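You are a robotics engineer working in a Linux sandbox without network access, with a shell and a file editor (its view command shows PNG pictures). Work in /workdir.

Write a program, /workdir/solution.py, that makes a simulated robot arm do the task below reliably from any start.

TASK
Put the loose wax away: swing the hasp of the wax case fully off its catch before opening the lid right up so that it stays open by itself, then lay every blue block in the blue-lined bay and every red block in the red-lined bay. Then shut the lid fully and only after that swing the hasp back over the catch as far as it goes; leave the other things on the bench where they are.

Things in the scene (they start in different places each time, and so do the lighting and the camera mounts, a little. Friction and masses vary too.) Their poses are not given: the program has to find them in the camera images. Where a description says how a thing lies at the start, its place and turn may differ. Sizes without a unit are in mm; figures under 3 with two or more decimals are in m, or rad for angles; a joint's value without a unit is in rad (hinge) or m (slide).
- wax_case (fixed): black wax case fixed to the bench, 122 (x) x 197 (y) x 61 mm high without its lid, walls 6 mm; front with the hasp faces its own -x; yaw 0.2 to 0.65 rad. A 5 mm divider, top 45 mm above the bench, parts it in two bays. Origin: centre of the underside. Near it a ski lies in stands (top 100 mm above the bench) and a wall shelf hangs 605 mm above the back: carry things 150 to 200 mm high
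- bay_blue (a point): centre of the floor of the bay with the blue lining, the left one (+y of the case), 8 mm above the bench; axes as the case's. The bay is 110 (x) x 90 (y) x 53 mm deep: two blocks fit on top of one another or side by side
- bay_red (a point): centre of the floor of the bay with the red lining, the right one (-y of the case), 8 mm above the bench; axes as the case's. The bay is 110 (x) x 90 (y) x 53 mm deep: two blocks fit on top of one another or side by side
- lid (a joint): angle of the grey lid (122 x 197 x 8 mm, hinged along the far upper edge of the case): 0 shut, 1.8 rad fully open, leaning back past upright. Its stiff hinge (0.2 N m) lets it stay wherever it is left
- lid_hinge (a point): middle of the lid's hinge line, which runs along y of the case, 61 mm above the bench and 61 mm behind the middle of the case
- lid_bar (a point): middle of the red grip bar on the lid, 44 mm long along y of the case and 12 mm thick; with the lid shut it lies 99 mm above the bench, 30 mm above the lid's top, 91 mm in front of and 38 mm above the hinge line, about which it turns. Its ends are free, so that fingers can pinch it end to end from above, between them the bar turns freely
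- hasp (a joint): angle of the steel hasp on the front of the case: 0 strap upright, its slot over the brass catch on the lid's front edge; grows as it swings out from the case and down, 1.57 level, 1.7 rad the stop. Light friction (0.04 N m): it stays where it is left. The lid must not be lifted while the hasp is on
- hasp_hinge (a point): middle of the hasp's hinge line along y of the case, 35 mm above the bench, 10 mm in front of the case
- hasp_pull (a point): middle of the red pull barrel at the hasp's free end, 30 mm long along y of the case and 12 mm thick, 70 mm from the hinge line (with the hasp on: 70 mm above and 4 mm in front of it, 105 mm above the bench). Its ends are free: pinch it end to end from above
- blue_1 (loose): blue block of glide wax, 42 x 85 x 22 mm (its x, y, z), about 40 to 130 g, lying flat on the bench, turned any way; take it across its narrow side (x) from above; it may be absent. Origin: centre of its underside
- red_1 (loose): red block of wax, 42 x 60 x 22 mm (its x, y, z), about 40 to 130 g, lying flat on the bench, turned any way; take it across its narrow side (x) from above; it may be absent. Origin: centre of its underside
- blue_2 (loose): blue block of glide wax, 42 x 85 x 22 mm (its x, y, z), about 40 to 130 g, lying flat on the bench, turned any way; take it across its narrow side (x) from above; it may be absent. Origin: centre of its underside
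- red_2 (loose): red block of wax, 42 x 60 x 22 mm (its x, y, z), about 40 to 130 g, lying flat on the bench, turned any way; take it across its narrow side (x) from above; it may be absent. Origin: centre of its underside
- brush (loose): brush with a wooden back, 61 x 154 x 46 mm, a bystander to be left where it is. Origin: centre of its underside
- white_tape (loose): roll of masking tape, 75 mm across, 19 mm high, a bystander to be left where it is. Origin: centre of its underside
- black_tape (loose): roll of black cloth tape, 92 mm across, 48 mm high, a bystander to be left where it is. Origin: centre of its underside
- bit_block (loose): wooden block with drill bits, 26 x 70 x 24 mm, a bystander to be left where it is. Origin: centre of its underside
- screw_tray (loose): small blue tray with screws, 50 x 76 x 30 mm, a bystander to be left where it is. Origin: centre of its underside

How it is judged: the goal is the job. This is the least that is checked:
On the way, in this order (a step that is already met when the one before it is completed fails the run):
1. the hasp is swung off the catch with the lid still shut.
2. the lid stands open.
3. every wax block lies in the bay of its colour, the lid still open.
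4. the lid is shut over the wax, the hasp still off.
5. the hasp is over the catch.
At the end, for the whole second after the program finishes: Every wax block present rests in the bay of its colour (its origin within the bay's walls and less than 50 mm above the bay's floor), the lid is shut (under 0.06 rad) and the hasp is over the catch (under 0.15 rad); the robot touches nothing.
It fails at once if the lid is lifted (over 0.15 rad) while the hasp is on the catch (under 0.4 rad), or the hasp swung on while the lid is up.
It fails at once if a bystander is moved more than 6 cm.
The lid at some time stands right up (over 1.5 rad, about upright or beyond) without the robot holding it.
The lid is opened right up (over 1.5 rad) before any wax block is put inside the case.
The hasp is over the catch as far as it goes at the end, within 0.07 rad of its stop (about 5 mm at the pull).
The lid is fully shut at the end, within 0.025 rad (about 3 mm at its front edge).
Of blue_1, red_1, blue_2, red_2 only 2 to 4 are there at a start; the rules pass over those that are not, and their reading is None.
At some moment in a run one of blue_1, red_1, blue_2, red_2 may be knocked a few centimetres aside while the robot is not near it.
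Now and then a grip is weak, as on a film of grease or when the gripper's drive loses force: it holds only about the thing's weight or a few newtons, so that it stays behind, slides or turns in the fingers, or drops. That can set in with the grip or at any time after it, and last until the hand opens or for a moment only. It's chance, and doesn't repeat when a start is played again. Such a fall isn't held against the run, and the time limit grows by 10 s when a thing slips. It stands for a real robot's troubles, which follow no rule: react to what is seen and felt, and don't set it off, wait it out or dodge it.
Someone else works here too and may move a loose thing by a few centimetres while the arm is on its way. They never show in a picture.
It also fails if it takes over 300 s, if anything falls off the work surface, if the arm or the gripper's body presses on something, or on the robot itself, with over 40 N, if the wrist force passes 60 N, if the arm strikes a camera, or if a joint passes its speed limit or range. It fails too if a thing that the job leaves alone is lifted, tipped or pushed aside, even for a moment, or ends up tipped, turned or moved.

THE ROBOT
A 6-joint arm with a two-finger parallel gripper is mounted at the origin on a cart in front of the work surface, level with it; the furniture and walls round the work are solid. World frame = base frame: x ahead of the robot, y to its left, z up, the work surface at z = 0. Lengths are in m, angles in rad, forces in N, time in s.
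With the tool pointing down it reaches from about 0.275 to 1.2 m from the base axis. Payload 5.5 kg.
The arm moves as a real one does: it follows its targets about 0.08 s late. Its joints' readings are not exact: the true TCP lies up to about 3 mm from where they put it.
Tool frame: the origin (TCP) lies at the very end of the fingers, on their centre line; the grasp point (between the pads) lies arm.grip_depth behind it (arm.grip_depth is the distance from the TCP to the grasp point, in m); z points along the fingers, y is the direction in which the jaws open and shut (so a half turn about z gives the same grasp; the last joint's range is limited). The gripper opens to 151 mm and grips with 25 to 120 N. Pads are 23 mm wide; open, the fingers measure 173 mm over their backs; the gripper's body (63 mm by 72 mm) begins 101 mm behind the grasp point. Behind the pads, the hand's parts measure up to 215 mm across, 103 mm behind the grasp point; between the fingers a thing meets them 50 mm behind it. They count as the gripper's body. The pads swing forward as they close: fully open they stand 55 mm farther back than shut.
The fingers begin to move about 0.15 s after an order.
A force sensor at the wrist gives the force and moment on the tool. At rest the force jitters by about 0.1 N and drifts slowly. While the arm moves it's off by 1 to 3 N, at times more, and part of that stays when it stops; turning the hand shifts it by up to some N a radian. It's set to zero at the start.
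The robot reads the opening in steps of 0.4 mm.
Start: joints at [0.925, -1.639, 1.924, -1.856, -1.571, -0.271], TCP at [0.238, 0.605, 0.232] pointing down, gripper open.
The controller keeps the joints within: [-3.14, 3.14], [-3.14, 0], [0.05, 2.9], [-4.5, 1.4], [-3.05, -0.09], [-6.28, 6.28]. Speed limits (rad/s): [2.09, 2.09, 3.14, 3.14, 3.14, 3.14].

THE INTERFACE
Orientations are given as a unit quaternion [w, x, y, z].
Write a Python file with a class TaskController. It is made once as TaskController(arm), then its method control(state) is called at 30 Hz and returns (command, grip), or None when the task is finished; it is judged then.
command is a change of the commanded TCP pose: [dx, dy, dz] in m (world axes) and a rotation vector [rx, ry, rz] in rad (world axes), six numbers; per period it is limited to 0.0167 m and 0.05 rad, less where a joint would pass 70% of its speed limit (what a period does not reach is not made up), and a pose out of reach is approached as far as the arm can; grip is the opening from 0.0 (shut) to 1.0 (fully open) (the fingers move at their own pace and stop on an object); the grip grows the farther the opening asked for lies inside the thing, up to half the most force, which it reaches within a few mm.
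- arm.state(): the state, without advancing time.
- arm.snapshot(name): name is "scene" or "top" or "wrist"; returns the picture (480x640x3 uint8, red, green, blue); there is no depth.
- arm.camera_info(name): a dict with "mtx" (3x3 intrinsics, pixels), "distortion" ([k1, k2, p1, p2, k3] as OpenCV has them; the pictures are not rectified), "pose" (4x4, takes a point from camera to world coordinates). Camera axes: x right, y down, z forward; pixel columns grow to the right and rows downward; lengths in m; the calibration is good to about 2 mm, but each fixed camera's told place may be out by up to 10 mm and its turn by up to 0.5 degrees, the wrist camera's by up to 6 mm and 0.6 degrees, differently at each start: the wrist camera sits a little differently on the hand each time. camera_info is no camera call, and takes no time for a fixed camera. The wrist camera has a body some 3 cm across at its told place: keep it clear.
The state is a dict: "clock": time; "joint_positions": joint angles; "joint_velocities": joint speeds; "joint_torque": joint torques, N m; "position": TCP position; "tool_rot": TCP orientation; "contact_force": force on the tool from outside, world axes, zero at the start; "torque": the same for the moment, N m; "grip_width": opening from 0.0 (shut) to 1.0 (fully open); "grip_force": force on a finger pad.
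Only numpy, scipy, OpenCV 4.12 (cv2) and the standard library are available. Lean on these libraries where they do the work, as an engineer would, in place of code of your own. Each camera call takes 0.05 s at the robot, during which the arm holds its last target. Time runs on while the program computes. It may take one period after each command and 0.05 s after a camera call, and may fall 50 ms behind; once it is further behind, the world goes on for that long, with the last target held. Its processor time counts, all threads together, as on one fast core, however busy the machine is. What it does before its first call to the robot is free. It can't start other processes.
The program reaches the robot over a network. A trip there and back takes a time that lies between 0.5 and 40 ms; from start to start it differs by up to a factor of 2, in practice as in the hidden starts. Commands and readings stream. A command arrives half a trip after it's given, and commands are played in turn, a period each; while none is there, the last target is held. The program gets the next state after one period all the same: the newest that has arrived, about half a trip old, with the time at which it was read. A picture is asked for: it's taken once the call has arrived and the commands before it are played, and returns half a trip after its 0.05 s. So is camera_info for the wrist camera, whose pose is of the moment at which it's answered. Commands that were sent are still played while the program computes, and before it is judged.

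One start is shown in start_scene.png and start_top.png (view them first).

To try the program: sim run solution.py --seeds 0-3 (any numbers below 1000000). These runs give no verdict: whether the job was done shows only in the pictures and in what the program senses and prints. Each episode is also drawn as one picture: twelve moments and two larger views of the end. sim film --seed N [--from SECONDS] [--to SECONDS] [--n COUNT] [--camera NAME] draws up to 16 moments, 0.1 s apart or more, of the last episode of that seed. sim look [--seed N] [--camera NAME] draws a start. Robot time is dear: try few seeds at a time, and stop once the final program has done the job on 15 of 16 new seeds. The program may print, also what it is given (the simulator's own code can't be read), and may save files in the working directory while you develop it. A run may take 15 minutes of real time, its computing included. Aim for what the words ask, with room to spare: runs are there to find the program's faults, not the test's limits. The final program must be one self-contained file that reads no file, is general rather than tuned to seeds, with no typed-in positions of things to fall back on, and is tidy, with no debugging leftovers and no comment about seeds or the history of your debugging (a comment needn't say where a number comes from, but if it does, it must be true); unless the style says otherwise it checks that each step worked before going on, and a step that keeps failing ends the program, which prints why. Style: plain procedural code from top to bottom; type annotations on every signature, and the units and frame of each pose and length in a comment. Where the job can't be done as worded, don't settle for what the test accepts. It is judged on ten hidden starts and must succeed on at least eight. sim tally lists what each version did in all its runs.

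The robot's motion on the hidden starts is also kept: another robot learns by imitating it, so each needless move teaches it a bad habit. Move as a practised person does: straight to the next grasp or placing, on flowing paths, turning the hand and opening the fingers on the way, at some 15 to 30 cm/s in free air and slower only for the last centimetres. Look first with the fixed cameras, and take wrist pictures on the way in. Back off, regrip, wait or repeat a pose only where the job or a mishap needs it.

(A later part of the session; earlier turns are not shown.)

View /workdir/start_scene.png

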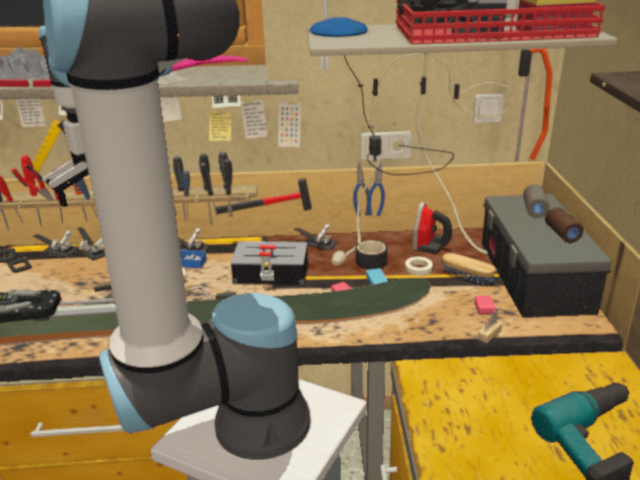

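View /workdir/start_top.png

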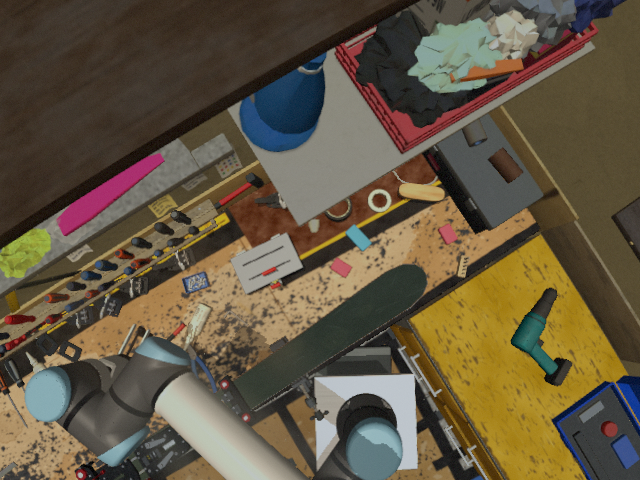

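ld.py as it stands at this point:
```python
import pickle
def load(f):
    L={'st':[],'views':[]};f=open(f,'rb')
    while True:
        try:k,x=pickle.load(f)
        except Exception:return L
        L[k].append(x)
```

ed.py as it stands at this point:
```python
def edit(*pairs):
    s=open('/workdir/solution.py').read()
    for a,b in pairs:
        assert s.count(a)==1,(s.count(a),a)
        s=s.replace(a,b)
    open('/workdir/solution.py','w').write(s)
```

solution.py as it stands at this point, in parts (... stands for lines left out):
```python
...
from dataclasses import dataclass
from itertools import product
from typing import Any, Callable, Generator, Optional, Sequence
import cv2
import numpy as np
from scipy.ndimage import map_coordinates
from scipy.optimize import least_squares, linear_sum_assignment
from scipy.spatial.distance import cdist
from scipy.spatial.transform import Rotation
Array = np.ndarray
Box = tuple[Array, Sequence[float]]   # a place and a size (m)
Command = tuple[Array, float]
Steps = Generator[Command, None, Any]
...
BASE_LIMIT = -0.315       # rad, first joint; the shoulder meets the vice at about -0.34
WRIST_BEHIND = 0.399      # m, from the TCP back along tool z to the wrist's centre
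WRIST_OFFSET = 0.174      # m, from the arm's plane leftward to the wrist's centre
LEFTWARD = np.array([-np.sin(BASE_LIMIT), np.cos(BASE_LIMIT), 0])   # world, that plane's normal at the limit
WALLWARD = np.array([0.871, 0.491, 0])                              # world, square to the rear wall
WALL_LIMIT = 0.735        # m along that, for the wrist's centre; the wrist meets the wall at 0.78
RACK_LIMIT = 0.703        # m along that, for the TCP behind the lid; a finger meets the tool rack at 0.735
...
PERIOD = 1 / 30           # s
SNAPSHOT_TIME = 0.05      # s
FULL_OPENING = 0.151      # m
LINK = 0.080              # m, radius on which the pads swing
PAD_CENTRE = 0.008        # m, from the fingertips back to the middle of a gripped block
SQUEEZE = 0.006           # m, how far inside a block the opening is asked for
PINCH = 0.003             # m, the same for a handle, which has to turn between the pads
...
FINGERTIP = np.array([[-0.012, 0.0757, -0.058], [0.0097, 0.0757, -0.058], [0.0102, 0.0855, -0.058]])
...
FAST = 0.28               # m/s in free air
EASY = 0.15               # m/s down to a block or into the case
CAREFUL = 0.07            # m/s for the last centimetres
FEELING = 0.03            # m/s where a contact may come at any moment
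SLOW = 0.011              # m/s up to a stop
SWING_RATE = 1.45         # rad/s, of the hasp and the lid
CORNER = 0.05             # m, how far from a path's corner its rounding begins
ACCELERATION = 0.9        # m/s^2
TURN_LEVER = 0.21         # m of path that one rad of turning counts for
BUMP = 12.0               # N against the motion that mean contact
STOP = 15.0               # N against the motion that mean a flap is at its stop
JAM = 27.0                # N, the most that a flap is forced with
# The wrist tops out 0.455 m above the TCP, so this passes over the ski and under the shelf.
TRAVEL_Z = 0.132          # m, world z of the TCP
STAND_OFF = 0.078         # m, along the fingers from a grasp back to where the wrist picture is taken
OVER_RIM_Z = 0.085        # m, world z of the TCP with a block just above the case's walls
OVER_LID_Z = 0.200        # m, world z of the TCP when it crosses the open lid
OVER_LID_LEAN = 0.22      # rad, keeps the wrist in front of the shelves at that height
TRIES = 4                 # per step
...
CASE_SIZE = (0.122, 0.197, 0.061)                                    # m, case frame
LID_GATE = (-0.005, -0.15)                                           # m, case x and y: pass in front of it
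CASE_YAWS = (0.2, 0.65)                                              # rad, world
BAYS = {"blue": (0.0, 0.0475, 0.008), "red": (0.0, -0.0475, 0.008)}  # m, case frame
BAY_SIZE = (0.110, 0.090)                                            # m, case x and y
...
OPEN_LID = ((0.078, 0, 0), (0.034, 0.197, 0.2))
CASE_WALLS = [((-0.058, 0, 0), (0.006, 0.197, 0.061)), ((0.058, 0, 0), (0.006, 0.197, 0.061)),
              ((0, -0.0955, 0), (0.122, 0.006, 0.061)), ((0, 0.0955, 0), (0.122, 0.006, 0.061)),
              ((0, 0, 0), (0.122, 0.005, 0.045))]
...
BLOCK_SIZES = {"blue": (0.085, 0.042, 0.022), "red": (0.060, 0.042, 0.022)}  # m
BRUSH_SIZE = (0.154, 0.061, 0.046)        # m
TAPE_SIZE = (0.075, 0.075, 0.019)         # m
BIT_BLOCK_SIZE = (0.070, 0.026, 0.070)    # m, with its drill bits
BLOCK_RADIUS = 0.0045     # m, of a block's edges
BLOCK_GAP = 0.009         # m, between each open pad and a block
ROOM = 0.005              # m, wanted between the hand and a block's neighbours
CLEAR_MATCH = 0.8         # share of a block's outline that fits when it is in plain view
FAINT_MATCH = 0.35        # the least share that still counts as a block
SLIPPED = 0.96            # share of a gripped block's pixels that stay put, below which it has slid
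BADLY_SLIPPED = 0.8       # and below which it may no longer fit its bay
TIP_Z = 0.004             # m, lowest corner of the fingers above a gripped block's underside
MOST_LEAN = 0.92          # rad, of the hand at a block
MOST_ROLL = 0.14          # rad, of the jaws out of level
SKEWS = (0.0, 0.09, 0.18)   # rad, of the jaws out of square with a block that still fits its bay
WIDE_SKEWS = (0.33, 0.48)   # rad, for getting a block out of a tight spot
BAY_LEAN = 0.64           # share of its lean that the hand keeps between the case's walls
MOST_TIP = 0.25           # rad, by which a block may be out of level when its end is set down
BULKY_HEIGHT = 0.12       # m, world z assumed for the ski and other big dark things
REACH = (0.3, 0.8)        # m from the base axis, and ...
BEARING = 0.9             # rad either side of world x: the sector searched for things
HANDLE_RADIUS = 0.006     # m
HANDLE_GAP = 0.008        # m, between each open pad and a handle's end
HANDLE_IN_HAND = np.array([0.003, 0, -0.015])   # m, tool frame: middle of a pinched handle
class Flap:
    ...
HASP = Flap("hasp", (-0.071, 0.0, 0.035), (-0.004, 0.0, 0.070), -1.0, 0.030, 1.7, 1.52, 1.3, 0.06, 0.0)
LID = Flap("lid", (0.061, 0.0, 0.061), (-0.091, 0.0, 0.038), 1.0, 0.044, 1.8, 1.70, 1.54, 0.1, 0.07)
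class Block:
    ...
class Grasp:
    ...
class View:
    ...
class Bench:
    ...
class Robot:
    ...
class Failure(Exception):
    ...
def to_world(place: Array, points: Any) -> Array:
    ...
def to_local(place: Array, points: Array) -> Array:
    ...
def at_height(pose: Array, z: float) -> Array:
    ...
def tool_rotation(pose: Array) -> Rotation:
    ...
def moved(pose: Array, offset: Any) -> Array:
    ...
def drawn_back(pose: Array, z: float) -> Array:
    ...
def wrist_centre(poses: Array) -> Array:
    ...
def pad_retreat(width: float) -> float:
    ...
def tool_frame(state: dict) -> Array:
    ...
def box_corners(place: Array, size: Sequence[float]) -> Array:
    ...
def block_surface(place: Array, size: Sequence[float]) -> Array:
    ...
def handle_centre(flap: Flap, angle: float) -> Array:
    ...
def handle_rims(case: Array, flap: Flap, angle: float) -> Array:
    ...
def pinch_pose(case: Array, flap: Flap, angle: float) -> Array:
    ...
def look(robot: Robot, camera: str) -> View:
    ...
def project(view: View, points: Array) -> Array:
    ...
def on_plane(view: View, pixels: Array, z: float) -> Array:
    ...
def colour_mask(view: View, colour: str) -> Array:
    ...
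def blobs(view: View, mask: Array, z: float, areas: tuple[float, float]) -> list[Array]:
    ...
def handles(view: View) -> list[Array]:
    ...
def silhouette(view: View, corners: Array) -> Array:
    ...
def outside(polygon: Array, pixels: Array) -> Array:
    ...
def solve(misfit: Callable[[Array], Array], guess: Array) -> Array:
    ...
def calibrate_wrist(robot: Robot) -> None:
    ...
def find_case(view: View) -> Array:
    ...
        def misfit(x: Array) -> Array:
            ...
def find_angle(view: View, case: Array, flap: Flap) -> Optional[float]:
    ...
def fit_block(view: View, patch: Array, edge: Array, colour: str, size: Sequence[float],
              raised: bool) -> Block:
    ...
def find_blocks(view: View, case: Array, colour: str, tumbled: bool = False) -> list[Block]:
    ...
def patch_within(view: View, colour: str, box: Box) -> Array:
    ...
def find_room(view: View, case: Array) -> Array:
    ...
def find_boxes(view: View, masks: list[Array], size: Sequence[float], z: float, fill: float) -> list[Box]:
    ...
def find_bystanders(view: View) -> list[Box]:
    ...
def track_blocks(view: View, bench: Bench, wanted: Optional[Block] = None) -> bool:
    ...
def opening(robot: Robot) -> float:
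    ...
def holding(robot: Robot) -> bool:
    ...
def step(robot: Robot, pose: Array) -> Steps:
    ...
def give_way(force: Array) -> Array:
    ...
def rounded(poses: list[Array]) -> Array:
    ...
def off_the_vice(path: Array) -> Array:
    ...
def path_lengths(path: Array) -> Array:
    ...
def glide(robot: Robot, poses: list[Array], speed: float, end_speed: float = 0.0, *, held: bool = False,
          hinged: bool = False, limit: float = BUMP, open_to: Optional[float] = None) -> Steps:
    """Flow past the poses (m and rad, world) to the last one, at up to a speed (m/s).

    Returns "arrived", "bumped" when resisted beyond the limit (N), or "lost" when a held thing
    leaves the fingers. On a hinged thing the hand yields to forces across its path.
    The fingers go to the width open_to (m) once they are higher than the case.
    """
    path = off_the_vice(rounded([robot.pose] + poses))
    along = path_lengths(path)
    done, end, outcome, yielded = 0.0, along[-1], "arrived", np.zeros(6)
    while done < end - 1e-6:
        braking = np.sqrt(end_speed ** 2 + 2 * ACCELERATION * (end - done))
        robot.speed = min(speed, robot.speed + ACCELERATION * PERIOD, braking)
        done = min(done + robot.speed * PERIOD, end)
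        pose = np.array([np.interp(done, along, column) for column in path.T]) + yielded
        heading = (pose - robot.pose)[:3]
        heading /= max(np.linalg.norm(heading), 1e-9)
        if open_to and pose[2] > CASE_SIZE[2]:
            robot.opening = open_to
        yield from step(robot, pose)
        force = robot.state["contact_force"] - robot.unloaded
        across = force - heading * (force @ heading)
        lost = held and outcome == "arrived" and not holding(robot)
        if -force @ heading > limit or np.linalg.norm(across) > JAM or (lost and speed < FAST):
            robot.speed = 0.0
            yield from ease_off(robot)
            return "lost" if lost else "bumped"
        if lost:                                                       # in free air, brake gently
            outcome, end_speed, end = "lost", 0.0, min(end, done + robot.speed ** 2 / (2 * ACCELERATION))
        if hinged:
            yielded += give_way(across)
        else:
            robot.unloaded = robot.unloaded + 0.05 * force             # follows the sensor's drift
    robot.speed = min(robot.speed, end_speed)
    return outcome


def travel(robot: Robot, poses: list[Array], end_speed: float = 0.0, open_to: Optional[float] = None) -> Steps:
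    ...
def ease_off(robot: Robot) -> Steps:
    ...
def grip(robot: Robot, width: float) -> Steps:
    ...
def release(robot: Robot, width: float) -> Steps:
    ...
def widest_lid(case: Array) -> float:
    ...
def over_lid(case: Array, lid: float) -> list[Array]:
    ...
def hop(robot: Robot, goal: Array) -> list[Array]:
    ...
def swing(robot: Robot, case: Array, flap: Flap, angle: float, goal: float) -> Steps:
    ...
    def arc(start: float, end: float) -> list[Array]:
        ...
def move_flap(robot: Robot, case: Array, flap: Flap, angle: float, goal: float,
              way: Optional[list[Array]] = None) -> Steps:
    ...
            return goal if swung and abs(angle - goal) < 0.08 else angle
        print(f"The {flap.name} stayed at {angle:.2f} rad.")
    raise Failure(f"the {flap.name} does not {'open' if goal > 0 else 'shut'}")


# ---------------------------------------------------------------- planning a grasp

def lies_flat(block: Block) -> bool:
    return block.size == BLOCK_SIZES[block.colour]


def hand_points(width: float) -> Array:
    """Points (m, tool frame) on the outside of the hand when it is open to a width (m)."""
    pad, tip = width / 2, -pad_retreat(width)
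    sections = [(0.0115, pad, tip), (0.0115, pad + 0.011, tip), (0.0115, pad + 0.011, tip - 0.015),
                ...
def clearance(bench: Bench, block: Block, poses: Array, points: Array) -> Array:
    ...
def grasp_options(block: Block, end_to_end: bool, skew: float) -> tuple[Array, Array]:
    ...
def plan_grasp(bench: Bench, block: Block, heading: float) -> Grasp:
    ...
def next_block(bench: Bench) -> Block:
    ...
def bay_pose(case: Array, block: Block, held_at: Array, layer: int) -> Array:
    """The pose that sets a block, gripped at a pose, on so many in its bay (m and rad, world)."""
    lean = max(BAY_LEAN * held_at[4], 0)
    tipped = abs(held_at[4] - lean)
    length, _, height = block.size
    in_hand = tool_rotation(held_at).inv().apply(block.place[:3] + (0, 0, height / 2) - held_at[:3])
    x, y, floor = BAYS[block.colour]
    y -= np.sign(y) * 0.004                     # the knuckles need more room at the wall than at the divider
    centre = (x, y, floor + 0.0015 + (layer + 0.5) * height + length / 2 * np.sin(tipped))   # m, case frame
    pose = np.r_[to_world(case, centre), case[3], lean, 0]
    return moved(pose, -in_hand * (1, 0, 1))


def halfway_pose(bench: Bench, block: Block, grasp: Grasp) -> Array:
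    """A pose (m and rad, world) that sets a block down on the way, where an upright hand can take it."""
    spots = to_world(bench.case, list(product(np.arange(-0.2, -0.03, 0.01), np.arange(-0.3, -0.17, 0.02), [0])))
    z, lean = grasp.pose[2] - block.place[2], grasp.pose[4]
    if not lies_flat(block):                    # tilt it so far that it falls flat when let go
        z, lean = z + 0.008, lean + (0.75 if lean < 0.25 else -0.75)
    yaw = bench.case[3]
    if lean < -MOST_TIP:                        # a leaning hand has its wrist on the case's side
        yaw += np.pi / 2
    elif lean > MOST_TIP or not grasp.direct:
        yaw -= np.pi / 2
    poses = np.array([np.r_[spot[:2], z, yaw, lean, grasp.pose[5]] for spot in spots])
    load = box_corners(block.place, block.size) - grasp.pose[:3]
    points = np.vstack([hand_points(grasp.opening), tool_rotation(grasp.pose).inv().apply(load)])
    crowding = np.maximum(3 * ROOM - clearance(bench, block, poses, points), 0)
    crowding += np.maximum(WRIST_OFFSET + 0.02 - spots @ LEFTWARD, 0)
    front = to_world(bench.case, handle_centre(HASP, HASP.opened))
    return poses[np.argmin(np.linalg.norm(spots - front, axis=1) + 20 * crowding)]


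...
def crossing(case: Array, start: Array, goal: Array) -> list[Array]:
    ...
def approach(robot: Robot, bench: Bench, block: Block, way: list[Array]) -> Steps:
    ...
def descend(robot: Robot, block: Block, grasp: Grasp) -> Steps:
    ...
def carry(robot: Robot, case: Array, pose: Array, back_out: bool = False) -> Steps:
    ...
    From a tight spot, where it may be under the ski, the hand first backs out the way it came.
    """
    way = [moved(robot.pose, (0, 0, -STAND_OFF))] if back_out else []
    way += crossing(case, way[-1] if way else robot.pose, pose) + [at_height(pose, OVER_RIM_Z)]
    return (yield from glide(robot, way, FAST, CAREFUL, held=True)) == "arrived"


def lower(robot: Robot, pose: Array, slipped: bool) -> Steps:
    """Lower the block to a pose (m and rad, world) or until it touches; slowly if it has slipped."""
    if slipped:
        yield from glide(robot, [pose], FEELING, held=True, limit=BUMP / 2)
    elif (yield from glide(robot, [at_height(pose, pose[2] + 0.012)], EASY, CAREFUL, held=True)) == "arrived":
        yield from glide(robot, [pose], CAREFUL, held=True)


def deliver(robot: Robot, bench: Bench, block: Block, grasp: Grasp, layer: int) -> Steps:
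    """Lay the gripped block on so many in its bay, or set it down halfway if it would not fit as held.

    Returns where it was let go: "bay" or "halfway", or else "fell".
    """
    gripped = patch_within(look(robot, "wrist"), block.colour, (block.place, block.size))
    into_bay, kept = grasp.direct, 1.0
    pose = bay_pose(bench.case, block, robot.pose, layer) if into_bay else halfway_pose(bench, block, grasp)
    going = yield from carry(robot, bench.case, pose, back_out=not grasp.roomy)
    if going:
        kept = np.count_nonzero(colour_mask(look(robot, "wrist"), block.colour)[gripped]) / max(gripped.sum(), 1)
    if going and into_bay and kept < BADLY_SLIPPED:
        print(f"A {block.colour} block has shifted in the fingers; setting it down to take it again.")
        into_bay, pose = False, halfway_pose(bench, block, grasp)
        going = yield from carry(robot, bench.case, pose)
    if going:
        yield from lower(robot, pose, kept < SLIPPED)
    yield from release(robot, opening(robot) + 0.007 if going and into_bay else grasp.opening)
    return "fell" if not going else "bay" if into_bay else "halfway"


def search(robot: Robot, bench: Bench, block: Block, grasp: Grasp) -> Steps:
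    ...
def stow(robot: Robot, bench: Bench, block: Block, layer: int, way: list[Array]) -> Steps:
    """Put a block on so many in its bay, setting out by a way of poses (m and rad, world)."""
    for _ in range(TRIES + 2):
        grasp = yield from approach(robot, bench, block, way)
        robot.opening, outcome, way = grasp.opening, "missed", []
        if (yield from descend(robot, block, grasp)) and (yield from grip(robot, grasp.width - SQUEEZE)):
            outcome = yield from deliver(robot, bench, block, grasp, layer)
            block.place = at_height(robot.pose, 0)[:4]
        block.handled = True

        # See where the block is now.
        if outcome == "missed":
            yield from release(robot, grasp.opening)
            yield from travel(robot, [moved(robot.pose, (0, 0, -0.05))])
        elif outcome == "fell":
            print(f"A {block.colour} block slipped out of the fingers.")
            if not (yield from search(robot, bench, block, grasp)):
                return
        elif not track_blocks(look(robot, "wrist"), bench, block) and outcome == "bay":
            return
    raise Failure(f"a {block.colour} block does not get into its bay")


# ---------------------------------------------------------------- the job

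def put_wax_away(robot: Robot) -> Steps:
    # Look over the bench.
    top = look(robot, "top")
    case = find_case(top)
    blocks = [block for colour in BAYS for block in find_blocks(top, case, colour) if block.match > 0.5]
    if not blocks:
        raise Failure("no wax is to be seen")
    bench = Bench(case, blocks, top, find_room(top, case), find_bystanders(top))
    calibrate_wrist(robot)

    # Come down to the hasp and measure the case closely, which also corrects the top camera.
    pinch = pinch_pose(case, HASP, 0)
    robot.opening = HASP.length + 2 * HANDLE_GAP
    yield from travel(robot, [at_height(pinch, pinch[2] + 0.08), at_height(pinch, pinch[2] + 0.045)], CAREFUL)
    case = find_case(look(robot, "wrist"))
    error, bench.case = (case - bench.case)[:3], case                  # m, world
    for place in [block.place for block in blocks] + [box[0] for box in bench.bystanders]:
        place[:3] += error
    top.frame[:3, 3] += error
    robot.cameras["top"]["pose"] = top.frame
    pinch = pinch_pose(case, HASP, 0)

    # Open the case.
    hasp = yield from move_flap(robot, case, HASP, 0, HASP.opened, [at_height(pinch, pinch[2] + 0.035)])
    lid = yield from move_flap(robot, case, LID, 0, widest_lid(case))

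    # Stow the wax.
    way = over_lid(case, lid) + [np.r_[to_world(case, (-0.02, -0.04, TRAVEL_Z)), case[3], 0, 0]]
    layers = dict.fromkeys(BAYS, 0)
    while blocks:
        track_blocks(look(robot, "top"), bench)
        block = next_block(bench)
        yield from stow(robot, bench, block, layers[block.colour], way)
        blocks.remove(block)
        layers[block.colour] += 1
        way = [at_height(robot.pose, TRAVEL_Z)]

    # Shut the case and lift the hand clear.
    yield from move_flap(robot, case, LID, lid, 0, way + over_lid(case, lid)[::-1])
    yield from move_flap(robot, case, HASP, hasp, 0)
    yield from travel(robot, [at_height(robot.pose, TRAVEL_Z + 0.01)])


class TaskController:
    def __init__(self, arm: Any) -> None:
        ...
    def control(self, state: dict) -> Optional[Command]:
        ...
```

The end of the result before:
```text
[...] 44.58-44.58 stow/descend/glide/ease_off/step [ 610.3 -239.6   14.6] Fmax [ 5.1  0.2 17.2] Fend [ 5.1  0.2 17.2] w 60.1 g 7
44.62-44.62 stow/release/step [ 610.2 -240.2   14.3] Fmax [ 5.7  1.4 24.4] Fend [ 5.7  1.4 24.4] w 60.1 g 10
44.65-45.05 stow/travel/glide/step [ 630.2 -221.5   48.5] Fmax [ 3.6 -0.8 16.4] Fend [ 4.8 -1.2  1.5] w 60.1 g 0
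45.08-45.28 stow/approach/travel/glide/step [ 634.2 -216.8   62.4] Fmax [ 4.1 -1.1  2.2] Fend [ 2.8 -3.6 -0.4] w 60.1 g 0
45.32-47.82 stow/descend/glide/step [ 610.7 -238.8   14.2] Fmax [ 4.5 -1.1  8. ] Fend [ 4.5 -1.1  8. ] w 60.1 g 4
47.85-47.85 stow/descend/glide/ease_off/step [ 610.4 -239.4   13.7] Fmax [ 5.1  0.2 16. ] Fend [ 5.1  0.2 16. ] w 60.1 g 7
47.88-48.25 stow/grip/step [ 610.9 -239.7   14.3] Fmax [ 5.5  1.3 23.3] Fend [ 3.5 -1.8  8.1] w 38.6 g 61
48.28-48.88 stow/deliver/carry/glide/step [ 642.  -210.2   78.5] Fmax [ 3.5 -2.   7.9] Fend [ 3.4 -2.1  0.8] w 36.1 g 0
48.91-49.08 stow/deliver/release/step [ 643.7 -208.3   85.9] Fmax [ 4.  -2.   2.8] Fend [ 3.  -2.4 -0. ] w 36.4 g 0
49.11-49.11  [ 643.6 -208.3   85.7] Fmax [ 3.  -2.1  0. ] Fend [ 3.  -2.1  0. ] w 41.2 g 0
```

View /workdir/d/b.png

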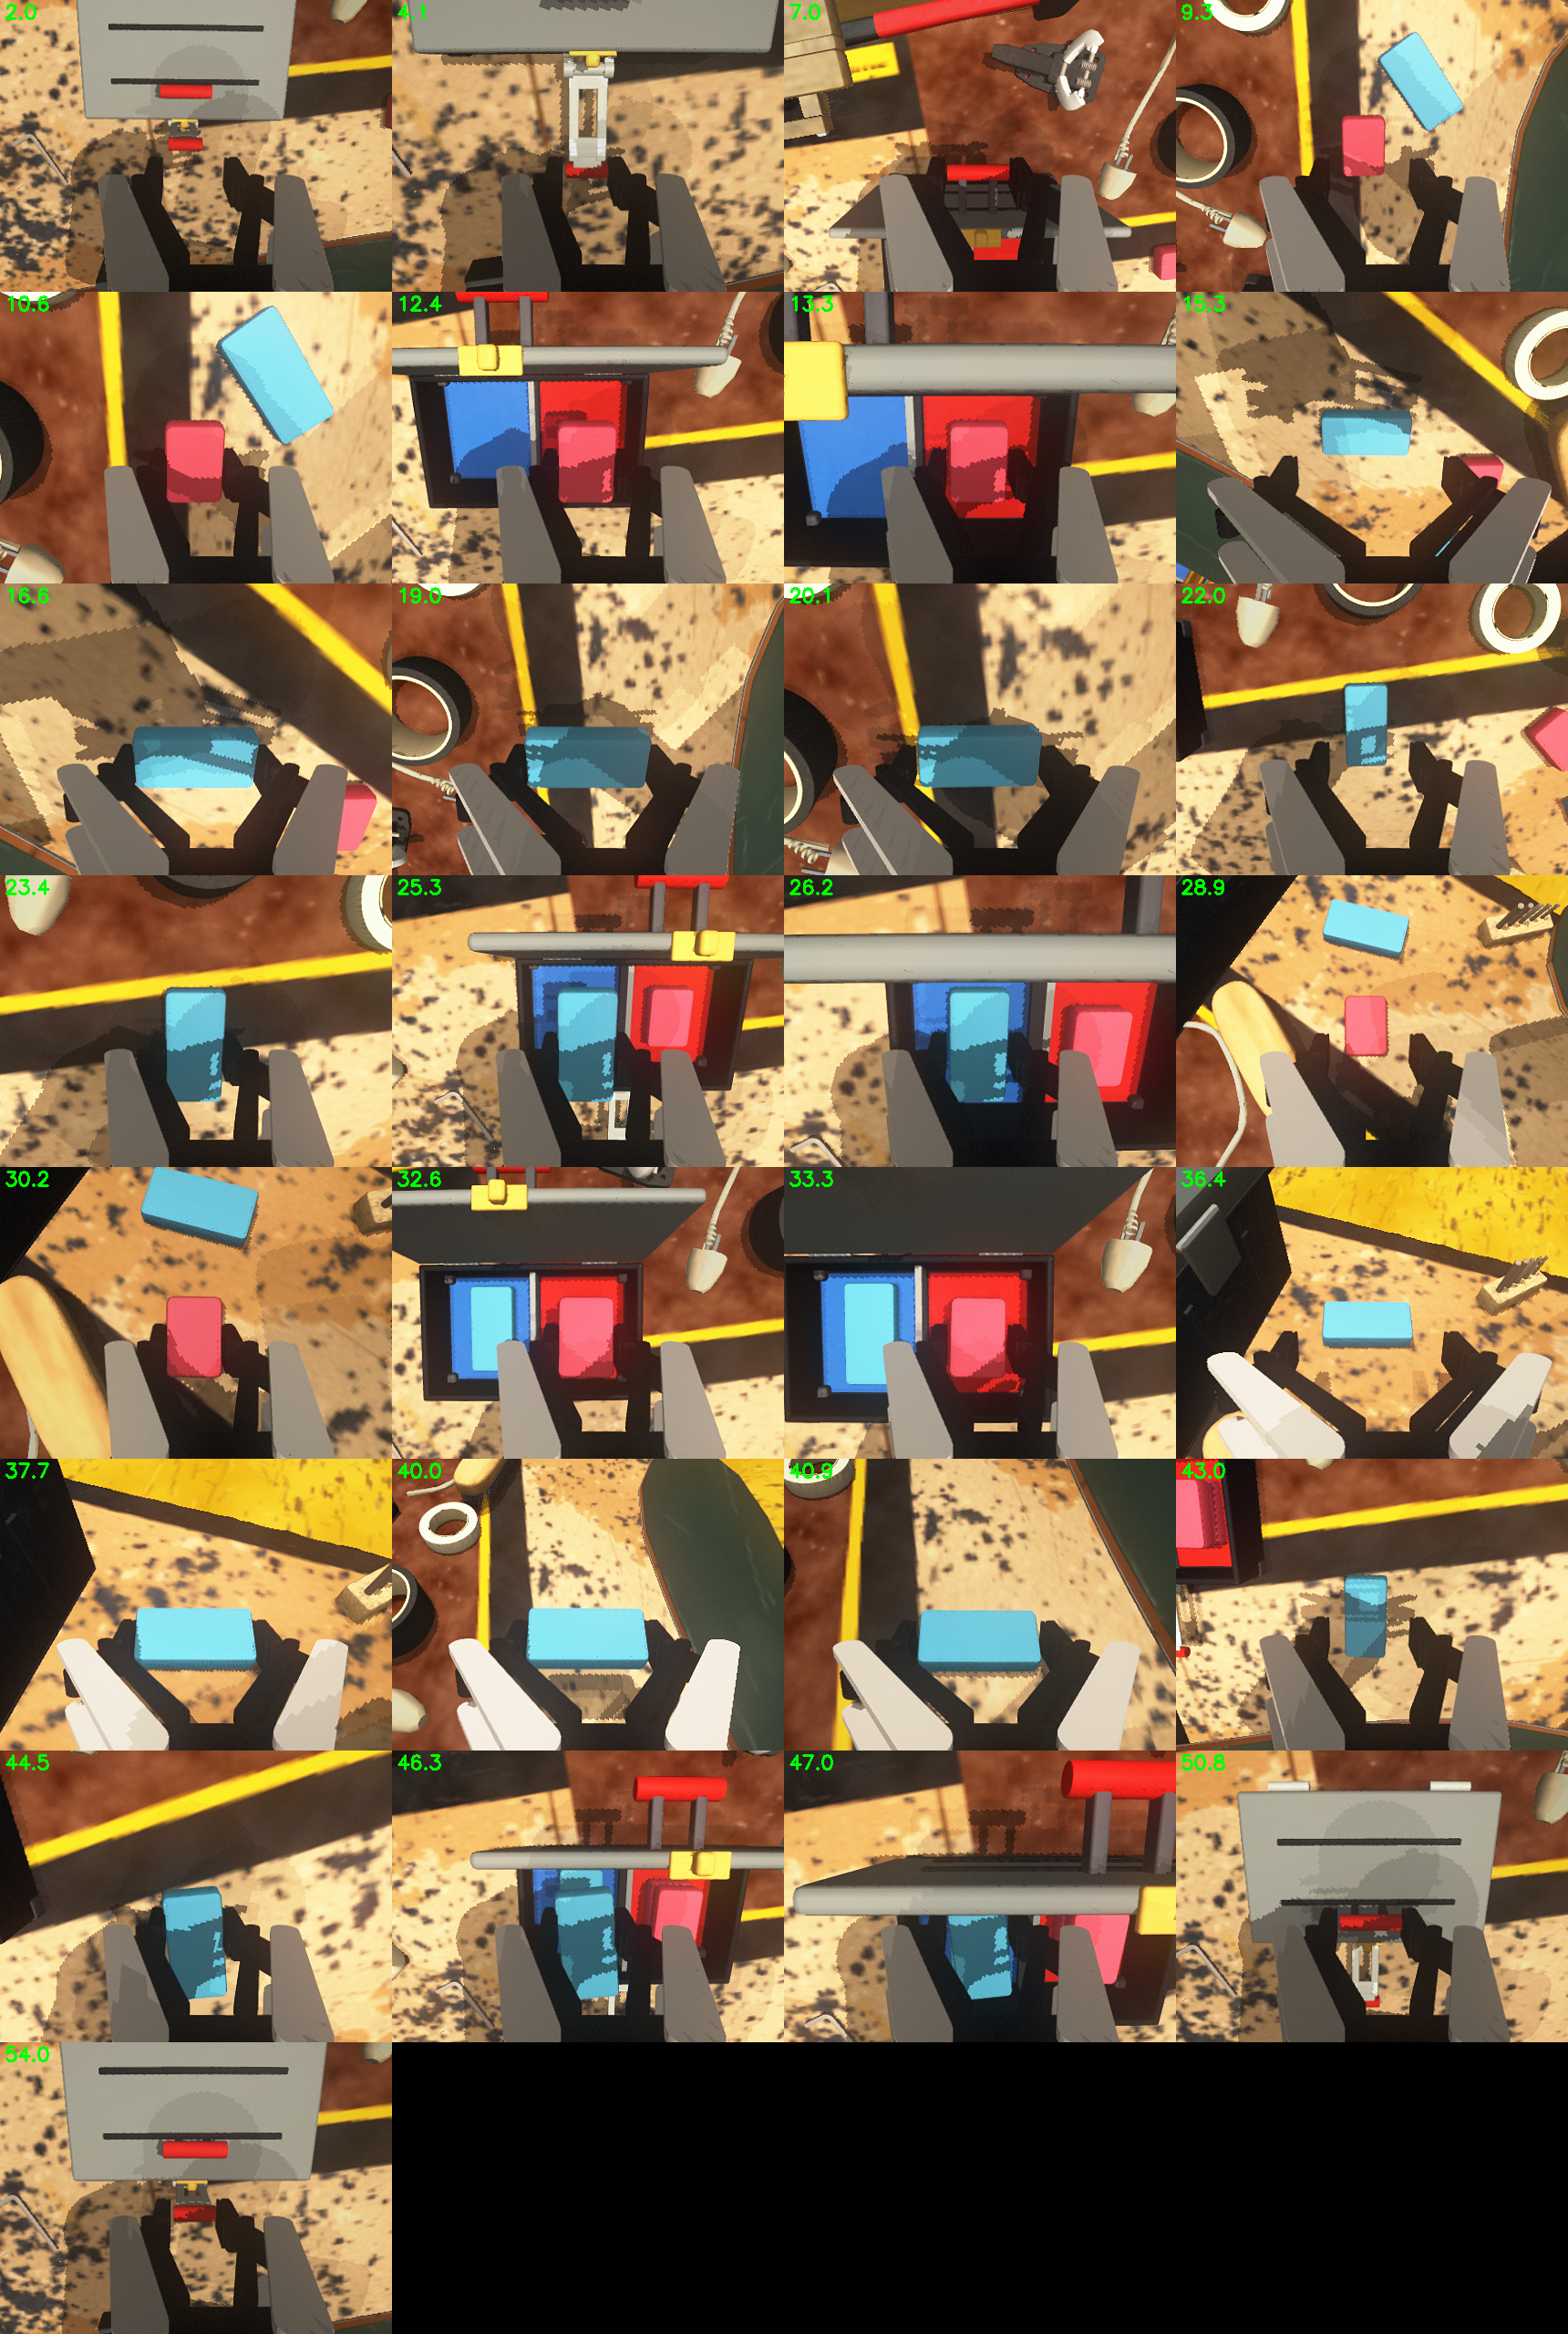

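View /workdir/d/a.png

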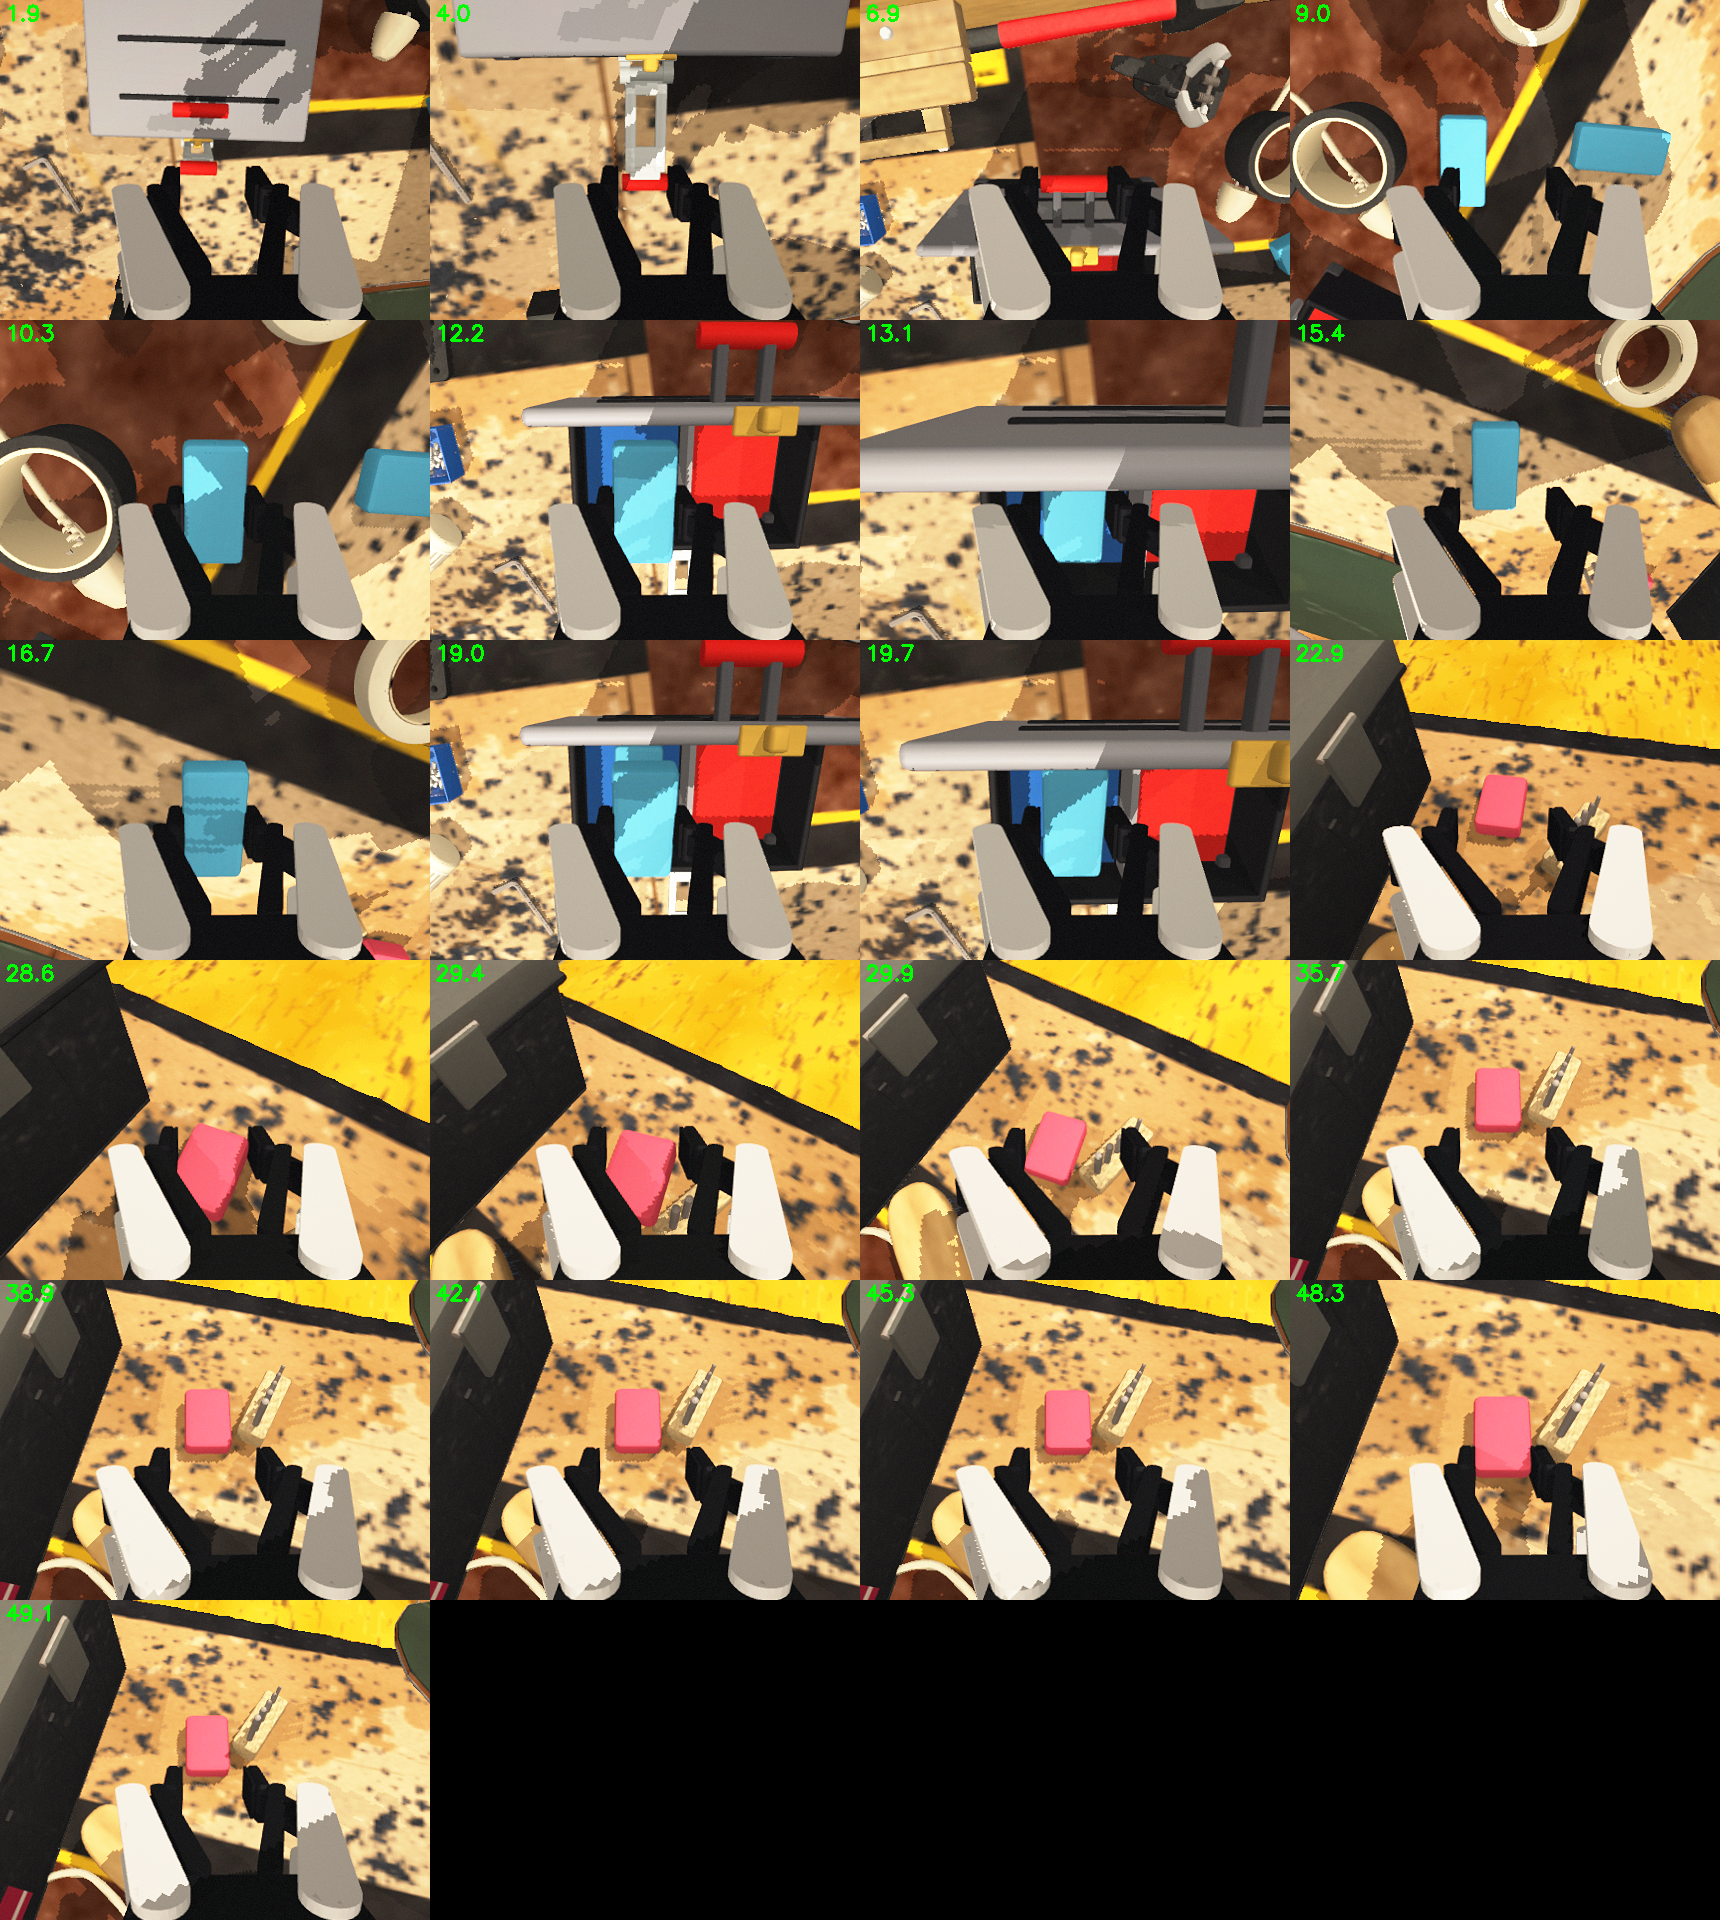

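```bash
cd /workdir && python3 -c "
from ld import load;import numpy as np,glob,os
np.set_printoptions(precision=3,suppress=True)
L=load('d/log_21380099228.pkl')
for st,p,o,n in L['st']:
    if 19.78<st['clock']<20.1 or 16.5<st['clock']<16.7: print('%.2f'%st['clock'],st['contact_force'],st['torque'])
import itertools
for f in sorted(glob.glob('d/log_*'),key=os.path.getmtime)[-16:]:
    try:L=load(f)
    except Exception as e: continue
    for n,g in itertools.groupby(L['st'],lambda x:x[3]):
        g=list(g)
        if n=='stow/deliver/release/step':
            F=np.array([x[0]['contact_force'] for x in g]);print(f[-9:],'%.1f'%g[0][0]['clock'],g[-1][0]['position'],g[-1][1][3:],np.linalg.norm(F,axis=1).max().round())
"
```

View /workdir/start_top.png

```text
16.52 [-0.403 -0.295  0.219] [ 0.564 -0.313 -0.012]
16.55 [-0.376 -0.276  0.25 ] [ 0.57  -0.313 -0.008]
16.58 [ 0.077 -1.119 23.234] [-0.49   1.331 -0.088]
16.62 [-0.98   0.179  7.449] [ 0.4    0.436 -0.072]
16.65 [-0.232  0.397  9.227] [ 0.329  0.265 -0.033]
19.80 [-1.501  5.211 -0.659] [-0.148 -0.28  -0.121]
19.83 [-2.113  5.133 -0.976] [-0.148 -0.279 -0.121]
19.87 [-14.545   0.886  51.636] [1.925 4.761 0.617]
19.90 [-10.568   2.22   59.601] [2.864 3.658 0.44 ]
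19.93 [ 1.435  6.397 24.018] [ 2.388 -1.239 -0.32 ]
19.97 [-0.971  4.382  6.163] [ 0.304 -0.683 -0.19 ]
20.00 [-0.652  5.166  6.187] [ 0.369 -0.698 -0.204]
20.03 [-0.437  4.837  6.17 ] [ 0.342 -0.757 -0.211]
20.07 [-1.116  3.788  0.849] [-0.309 -0.32  -0.104]
21844.pkl 12.0 [0.473 0.245 0.011] [0.237 0.    0.   ] 2.0
17257.pkl 12.6 [0.429 0.332 0.011] [0.627 0.    0.   ] 3.0
17257.pkl 17.6 [ 0.597 -0.198  0.092] [-2.057  0.47   0.   ] 8.0
17257.pkl 22.9 [0.483 0.264 0.02 ] [0.627 0.298 0.   ] 3.0
37111.pkl 13.2 [0.482 0.385 0.015] [0.369 0.    0.   ] 4.0
37111.pkl 20.4 [0.495 0.39  0.045] [0.369 0.25  0.   ] 4.0
37111.pkl 27.9 [0.43  0.104 0.011] [-1.202  0.806 -0.14 ] 7.0
37111.pkl 33.8 [0.514 0.304 0.011] [0.369 0.    0.   ] 4.0
20406.pkl 12.9 [0.551 0.298 0.011] [0.546 0.    0.   ] 3.0
20406.pkl 18.9 [0.551 0.298 0.042] [0.546 0.    0.   ] 15.0
20406.pkl 25.6 [0.509 0.375 0.023] [0.546 0.207 0.   ] 9.0
20406.pkl 31.1 [ 0.507 -0.22   0.034] [-2.293  0.755 -0.14 ] 20.0
64962.pkl 12.0 [0.473 0.245 0.011] [0.237 0.    0.   ] 2.0
64962.pkl 18.6 [0.435 0.325 0.012] [0.237 0.    0.   ] 3.0
64962.pkl 24.8 [0.472 0.244 0.046] [0.237 0.    0.   ] 5.0
64962.pkl 31.7 [0.458 0.331 0.049] [0.237 0.389 0.   ] 2.0
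65150.pkl 12.9 [0.551 0.298 0.011] [0.546 0.    0.   ] 3.0
65150.pkl 19.0 [0.551 0.298 0.042] [0.546 0.    0.   ] 15.0
65150.pkl 23.1 [ 0.573 -0.119  0.095] [-0.83   0.323 -0.14 ] 6.0
65150.pkl 28.1 [0.509 0.375 0.023] [0.546 0.206 0.   ] 9.0
65150.pkl 33.9 [ 0.547 -0.183  0.115] [-2.275  0.755 -0.14 ] 5.0
65150.pkl 38.6 [ 0.502  0.109 -0.003] [-1.025  0.387  0.   ] 6.0
65150.pkl 44.4 [0.505 0.373 0.032] [0.546 0.    0.   ] 3.0
97661.pkl 13.0 [0.551 0.299 0.011] [0.546 0.    0.   ] 3.0
97661.pkl 19.1 [0.551 0.298 0.042] [0.546 0.    0.   ] 15.0
97661.pkl 23.2 [ 0.573 -0.119  0.095] [-0.831  0.322 -0.14 ] 5.0
97661.pkl 28.2 [0.509 0.375 0.023] [0.546 0.199 0.   ] 9.0
97661.pkl 38.3 [0.468 0.088 0.008] [-1.024  0.754 -0.14 ] 6.0
97661.pkl 44.2 [0.506 0.373 0.033] [0.546 0.    0.   ] 4.0
42200.pkl 15.2 [0.49  0.293 0.132] [0.814 0.    0.   ] 3.0
42200.pkl 20.9 [0.533 0.277 0.01 ] [0.584 0.    0.   ] 3.0
42200.pkl 26.4 [0.517 0.207 0.132] [0.08  0.273 0.   ] 3.0
42200.pkl 31.0 [0.502 0.361 0.037] [0.584 0.    0.   ] 2.0
32089.pkl 11.8 [0.544 0.203 0.132] [0.689 0.    0.   ] 4.0
32089.pkl 16.0 [0.526 0.277 0.01 ] [0.276 0.    0.   ] 2.0
32089.pkl 21.4 [0.515 0.247 0.132] [ 0.511 -0.048  0.   ] 4.0
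32089.pkl 25.8 [0.504 0.361 0.018] [0.276 0.128 0.   ] 4.0
32089.pkl 32.7 [0.53  0.138 0.132] [-0.555  0.465  0.   ] 3.0
32089.pkl 37.6 [0.526 0.277 0.032] [0.276 0.    0.   ] 2.0
32089.pkl 45.6 [0.509 0.362 0.052] [0.276 0.439 0.   ] 3.0
15021.pkl 14.9 [0.49  0.293 0.132] [0.814 0.    0.   ] 3.0
15021.pkl 20.2 [0.479 0.346 0.01 ] [0.584 0.    0.   ] 3.0
15021.pkl 25.8 [0.533 0.277 0.094] [0.585 0.    0.   ] 3.0
15021.pkl 30.1 [0.527 0.274 0.01 ] [0.584 0.    0.   ] 2.0
15021.pkl 36.0 [0.49  0.315 0.13 ] [0.467 0.241 0.   ] 3.0
91886.pkl 13.6 [0.456 0.364 0.025] [0.312 0.    0.   ] 4.0
91886.pkl 21.1 [0.461 0.366 0.043] [0.312 0.276 0.   ] 3.0
91886.pkl 30.4 [0.488 0.04  0.019] [ 1.882 -0.59   0.   ] 3.0
11687.pkl 13.6 [0.456 0.364 0.025] [0.312 0.    0.   ] 4.0
11687.pkl 21.1 [0.461 0.366 0.043] [0.312 0.276 0.   ] 3.0
11687.pkl 30.3 [0.488 0.04  0.019] [ 1.882 -0.588  0.   ] 3.0
11687.pkl 36.8 [0.447 0.105 0.016] [-1.259  0.75   0.   ] 6.0
11687.pkl 43.0 [0.484 0.282 0.01 ] [0.312 0.    0.   ] 3.0
19269.pkl 13.3 [0.486 0.37  0.01 ] [0.617 0.    0.   ] 3.0
19269.pkl 21.4 [0.539 0.301 0.019] [0.617 0.267 0.   ] 2.0
19269.pkl 29.5 [0.513 0.091 0.004] [-0.954  0.71   0.07 ] 4.0
19269.pkl 36.5 [0.487 0.371 0.038] [0.617 0.    0.   ] 37.0
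12850.pkl 13.0 [0.488 0.349 0.01 ] [0.407 0.    0.   ] 3.0
12850.pkl 19.1 [0.522 0.269 0.011] [0.407 0.    0.   ] 2.0
12850.pkl 25.4 [0.522 0.269 0.04 ] [0.407 0.    0.   ] 2.0
12850.pkl 34.8 [0.517 0.053 0.009] [-1.164  0.903  0.14 ] 5.0
12850.pkl 40.7 [0.488 0.349 0.032] [0.407 0.    0.   ] 3.0
29591.pkl 12.9 [0.507 0.345 0.01 ] [0.379 0.    0.   ] 3.0
29591.pkl 19.5 [0.507 0.345 0.043] [0.379 0.    0.   ] 4.0
29591.pkl 29.2 [ 0.574 -0.27   0.063] [-2.08   0.846  0.14 ] 18.0
29591.pkl 48.9 [ 0.644 -0.208  0.086] [-2.386  0.664  0.   ] 5.0
99228.pkl 13.1 [0.529 0.242 0.011] [0.345 0.    0.   ] 3.0
99228.pkl 19.9 [ 0.566  0.025 -0.002] [-1.226 -0.129 -0.064] 61.0
99228.pkl 26.0 [0.5   0.324 0.011] [0.345 0.    0.   ] 3.0
99228.pkl 33.1 [0.533 0.243 0.043] [0.345 0.25  0.   ] 4.0
99228.pkl 40.7 [0.495 0.042 0.003] [-1.226  0.818  0.   ] 5.0
99228.pkl 46.8 [0.517 0.33  0.033] [0.345 0.    0.   ] 3.0
```

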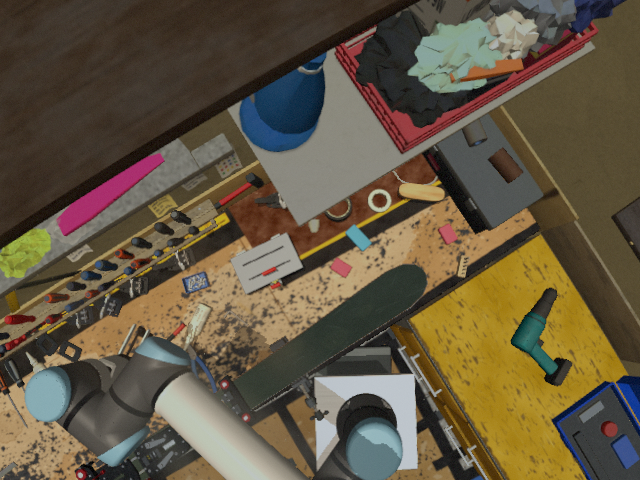

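```bash
cd /workdir && cp solution.py d/sol_v18.py && python3 - <<'E'
from ed import edit
edit(
("""robot.unloaded = robot.unloaded + 0.05 * force             # follows the sensor's drift""",
 """robot.unloaded = robot.unloaded + 0.05 * np.clip(force, -DRIFT, DRIFT)"""),
("""BUMP = 12.0 ""","""DRIFT = 4.0               # N, the most of a force reading that is put down to the sensor
BUMP = 12.0 """),
("""    z, lean = grasp.pose[2] - block.place[2], grasp.pose[4]
""","""    z, lean = grasp.pose[2] - block.place[2] + LET_GO, grasp.pose[4]   # m, world z; rad
"""),
("""floor + 0.0015 + (layer""","""floor + LET_GO + (layer"""),
("""MOST_LEAN = 0.92""","""LET_GO = 0.0015           # m, left under a block when it is let go
MOST_LEAN = 0.92"""),
("""    crowding += np.maximum(WRIST_OFFSET + 0.02 - spots @ LEFTWARD, 0)
""","""    leftward = np.minimum(spots @ LEFTWARD, wrist_centre(poses) @ LEFTWARD)   # m, of the wrist, upright or as now
    crowding += np.maximum(WRIST_OFFSET + 0.02 - leftward, 0)
"""),
("""def lies_flat(block: Block) -> bool:
""",'''def lies_flat(block: Block) -> bool:
    """Whether it lies on its broad face."""
'''),
('''def lower(robot: Robot, pose: Array, slipped: bool) -> Steps:
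    """Lower the block to a pose (m and rad, world) or until it touches; slowly if it has slipped."""
    if slipped:''','''def lower(robot: Robot, pose: Array, by_feel: bool) -> Steps:
    """Lower the block to a pose (m and rad, world) or until it touches; by feel if that may come early."""
    if by_feel:'''),
("""        yield from lower(robot, pose, kept < SLIPPED)
""","""        yield from lower(robot, pose, kept < SLIPPED)
    elif holding(robot):                                               # it met something on the way
        yield from lower(robot, at_height(robot.pose, grasp.pose[2]), True)
"""),
('''"bay" or "halfway", or else "fell".''','''"bay" or "halfway", or else "lost".'''),
('''return "fell" if not going''','''return "lost" if not going'''),
('''elif outcome == "fell":
            print(f"A {block.colour} block slipped out of the fingers.")''','''elif outcome == "lost":
            print(f"A {block.colour} block was lost on the way.")'''),
("""    yield from travel(robot, [at_height(robot.pose, TRAVEL_Z + 0.01)])
""","""    yield from travel(robot, [at_height(robot.pose, TRAVEL_Z + 0.01)])
    print(f"Put away {layers['blue']} blue and {layers['red']} red; the lid is shut and the hasp is on.")
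"""),
("""def put_wax_away(robot: Robot) -> Steps:
""",'''def put_wax_away(robot: Robot) -> Steps:
    """The whole job, in order."""
'''),
)
E
python3 -m pyflakes solution.py 2>&1 | head; python3 - <<'E'
import re,ast
s=open('/workdir/solution.py').read()
for n in set(re.findall(r'^([A-Z_]+) =',s,re.M)+re.findall(r'^def (\w+)',s,re.M)):
    if len(re.findall(r'\b'+n+r'\b',s))<2:print('unused',n)
print(max(map(len,s.split('\n'))))
for f in ast.walk(ast.parse(s)):
    if isinstance(f,ast.FunctionDef):
        if f.returns is None or any(a.annotation is None and a.arg!='self' for a in f.args.args+f.args.kwonlyargs):print('ann',f.name)
E
cat > off4.py <<'E'
exec(open('off.py').read().split('sh=[]')[0])
import collections
cnt=collections.Counter();ms=[];tight=[]
for k in range(120):
    a=A();a.k=k;r=TaskController(a).robot;v=look(r,'top')
    c=find_case(v)
    B=Bench(c,[x for col in BAYS for x in find_blocks(v,c,col)],v,find_room(v,c),find_bystanders(v))
    cnt[len(B.blocks)]+=1;ms+=[(round(b.match,2),k) for b in B.blocks]
    while B.blocks:
        b=next_block(B);g=plan_grasp(B,b,c[3])
        h=halfway_pose(B,b,g);d=np.abs(off_the_vice(h[None])[0]-h).max()
        if d>1e-3:print(k,'retilt',g.direct,h,d)
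        if not g.roomy:tight.append(k)
        B.blocks.remove(b)
print(cnt,sorted(ms)[:12],tight)
E
python3 off4.py
```

```text
119
Counter({2: 45, 4: 43, 3: 32}) [(np.float64(0.66), 116), (np.float64(0.67), 75), (np.float64(0.67), 87), (np.float64(0.77), 8), (np.float64(0.79), 24), (np.float64(0.83), 33), (np.float64(0.83), 54), (np.float64(0.83), 74), (np.float64(0.84), 63), (np.float64(0.84), 66), (np.float64(0.84), 98), (np.float64(0.85), 21)] [19, 24, 107, 112]
```

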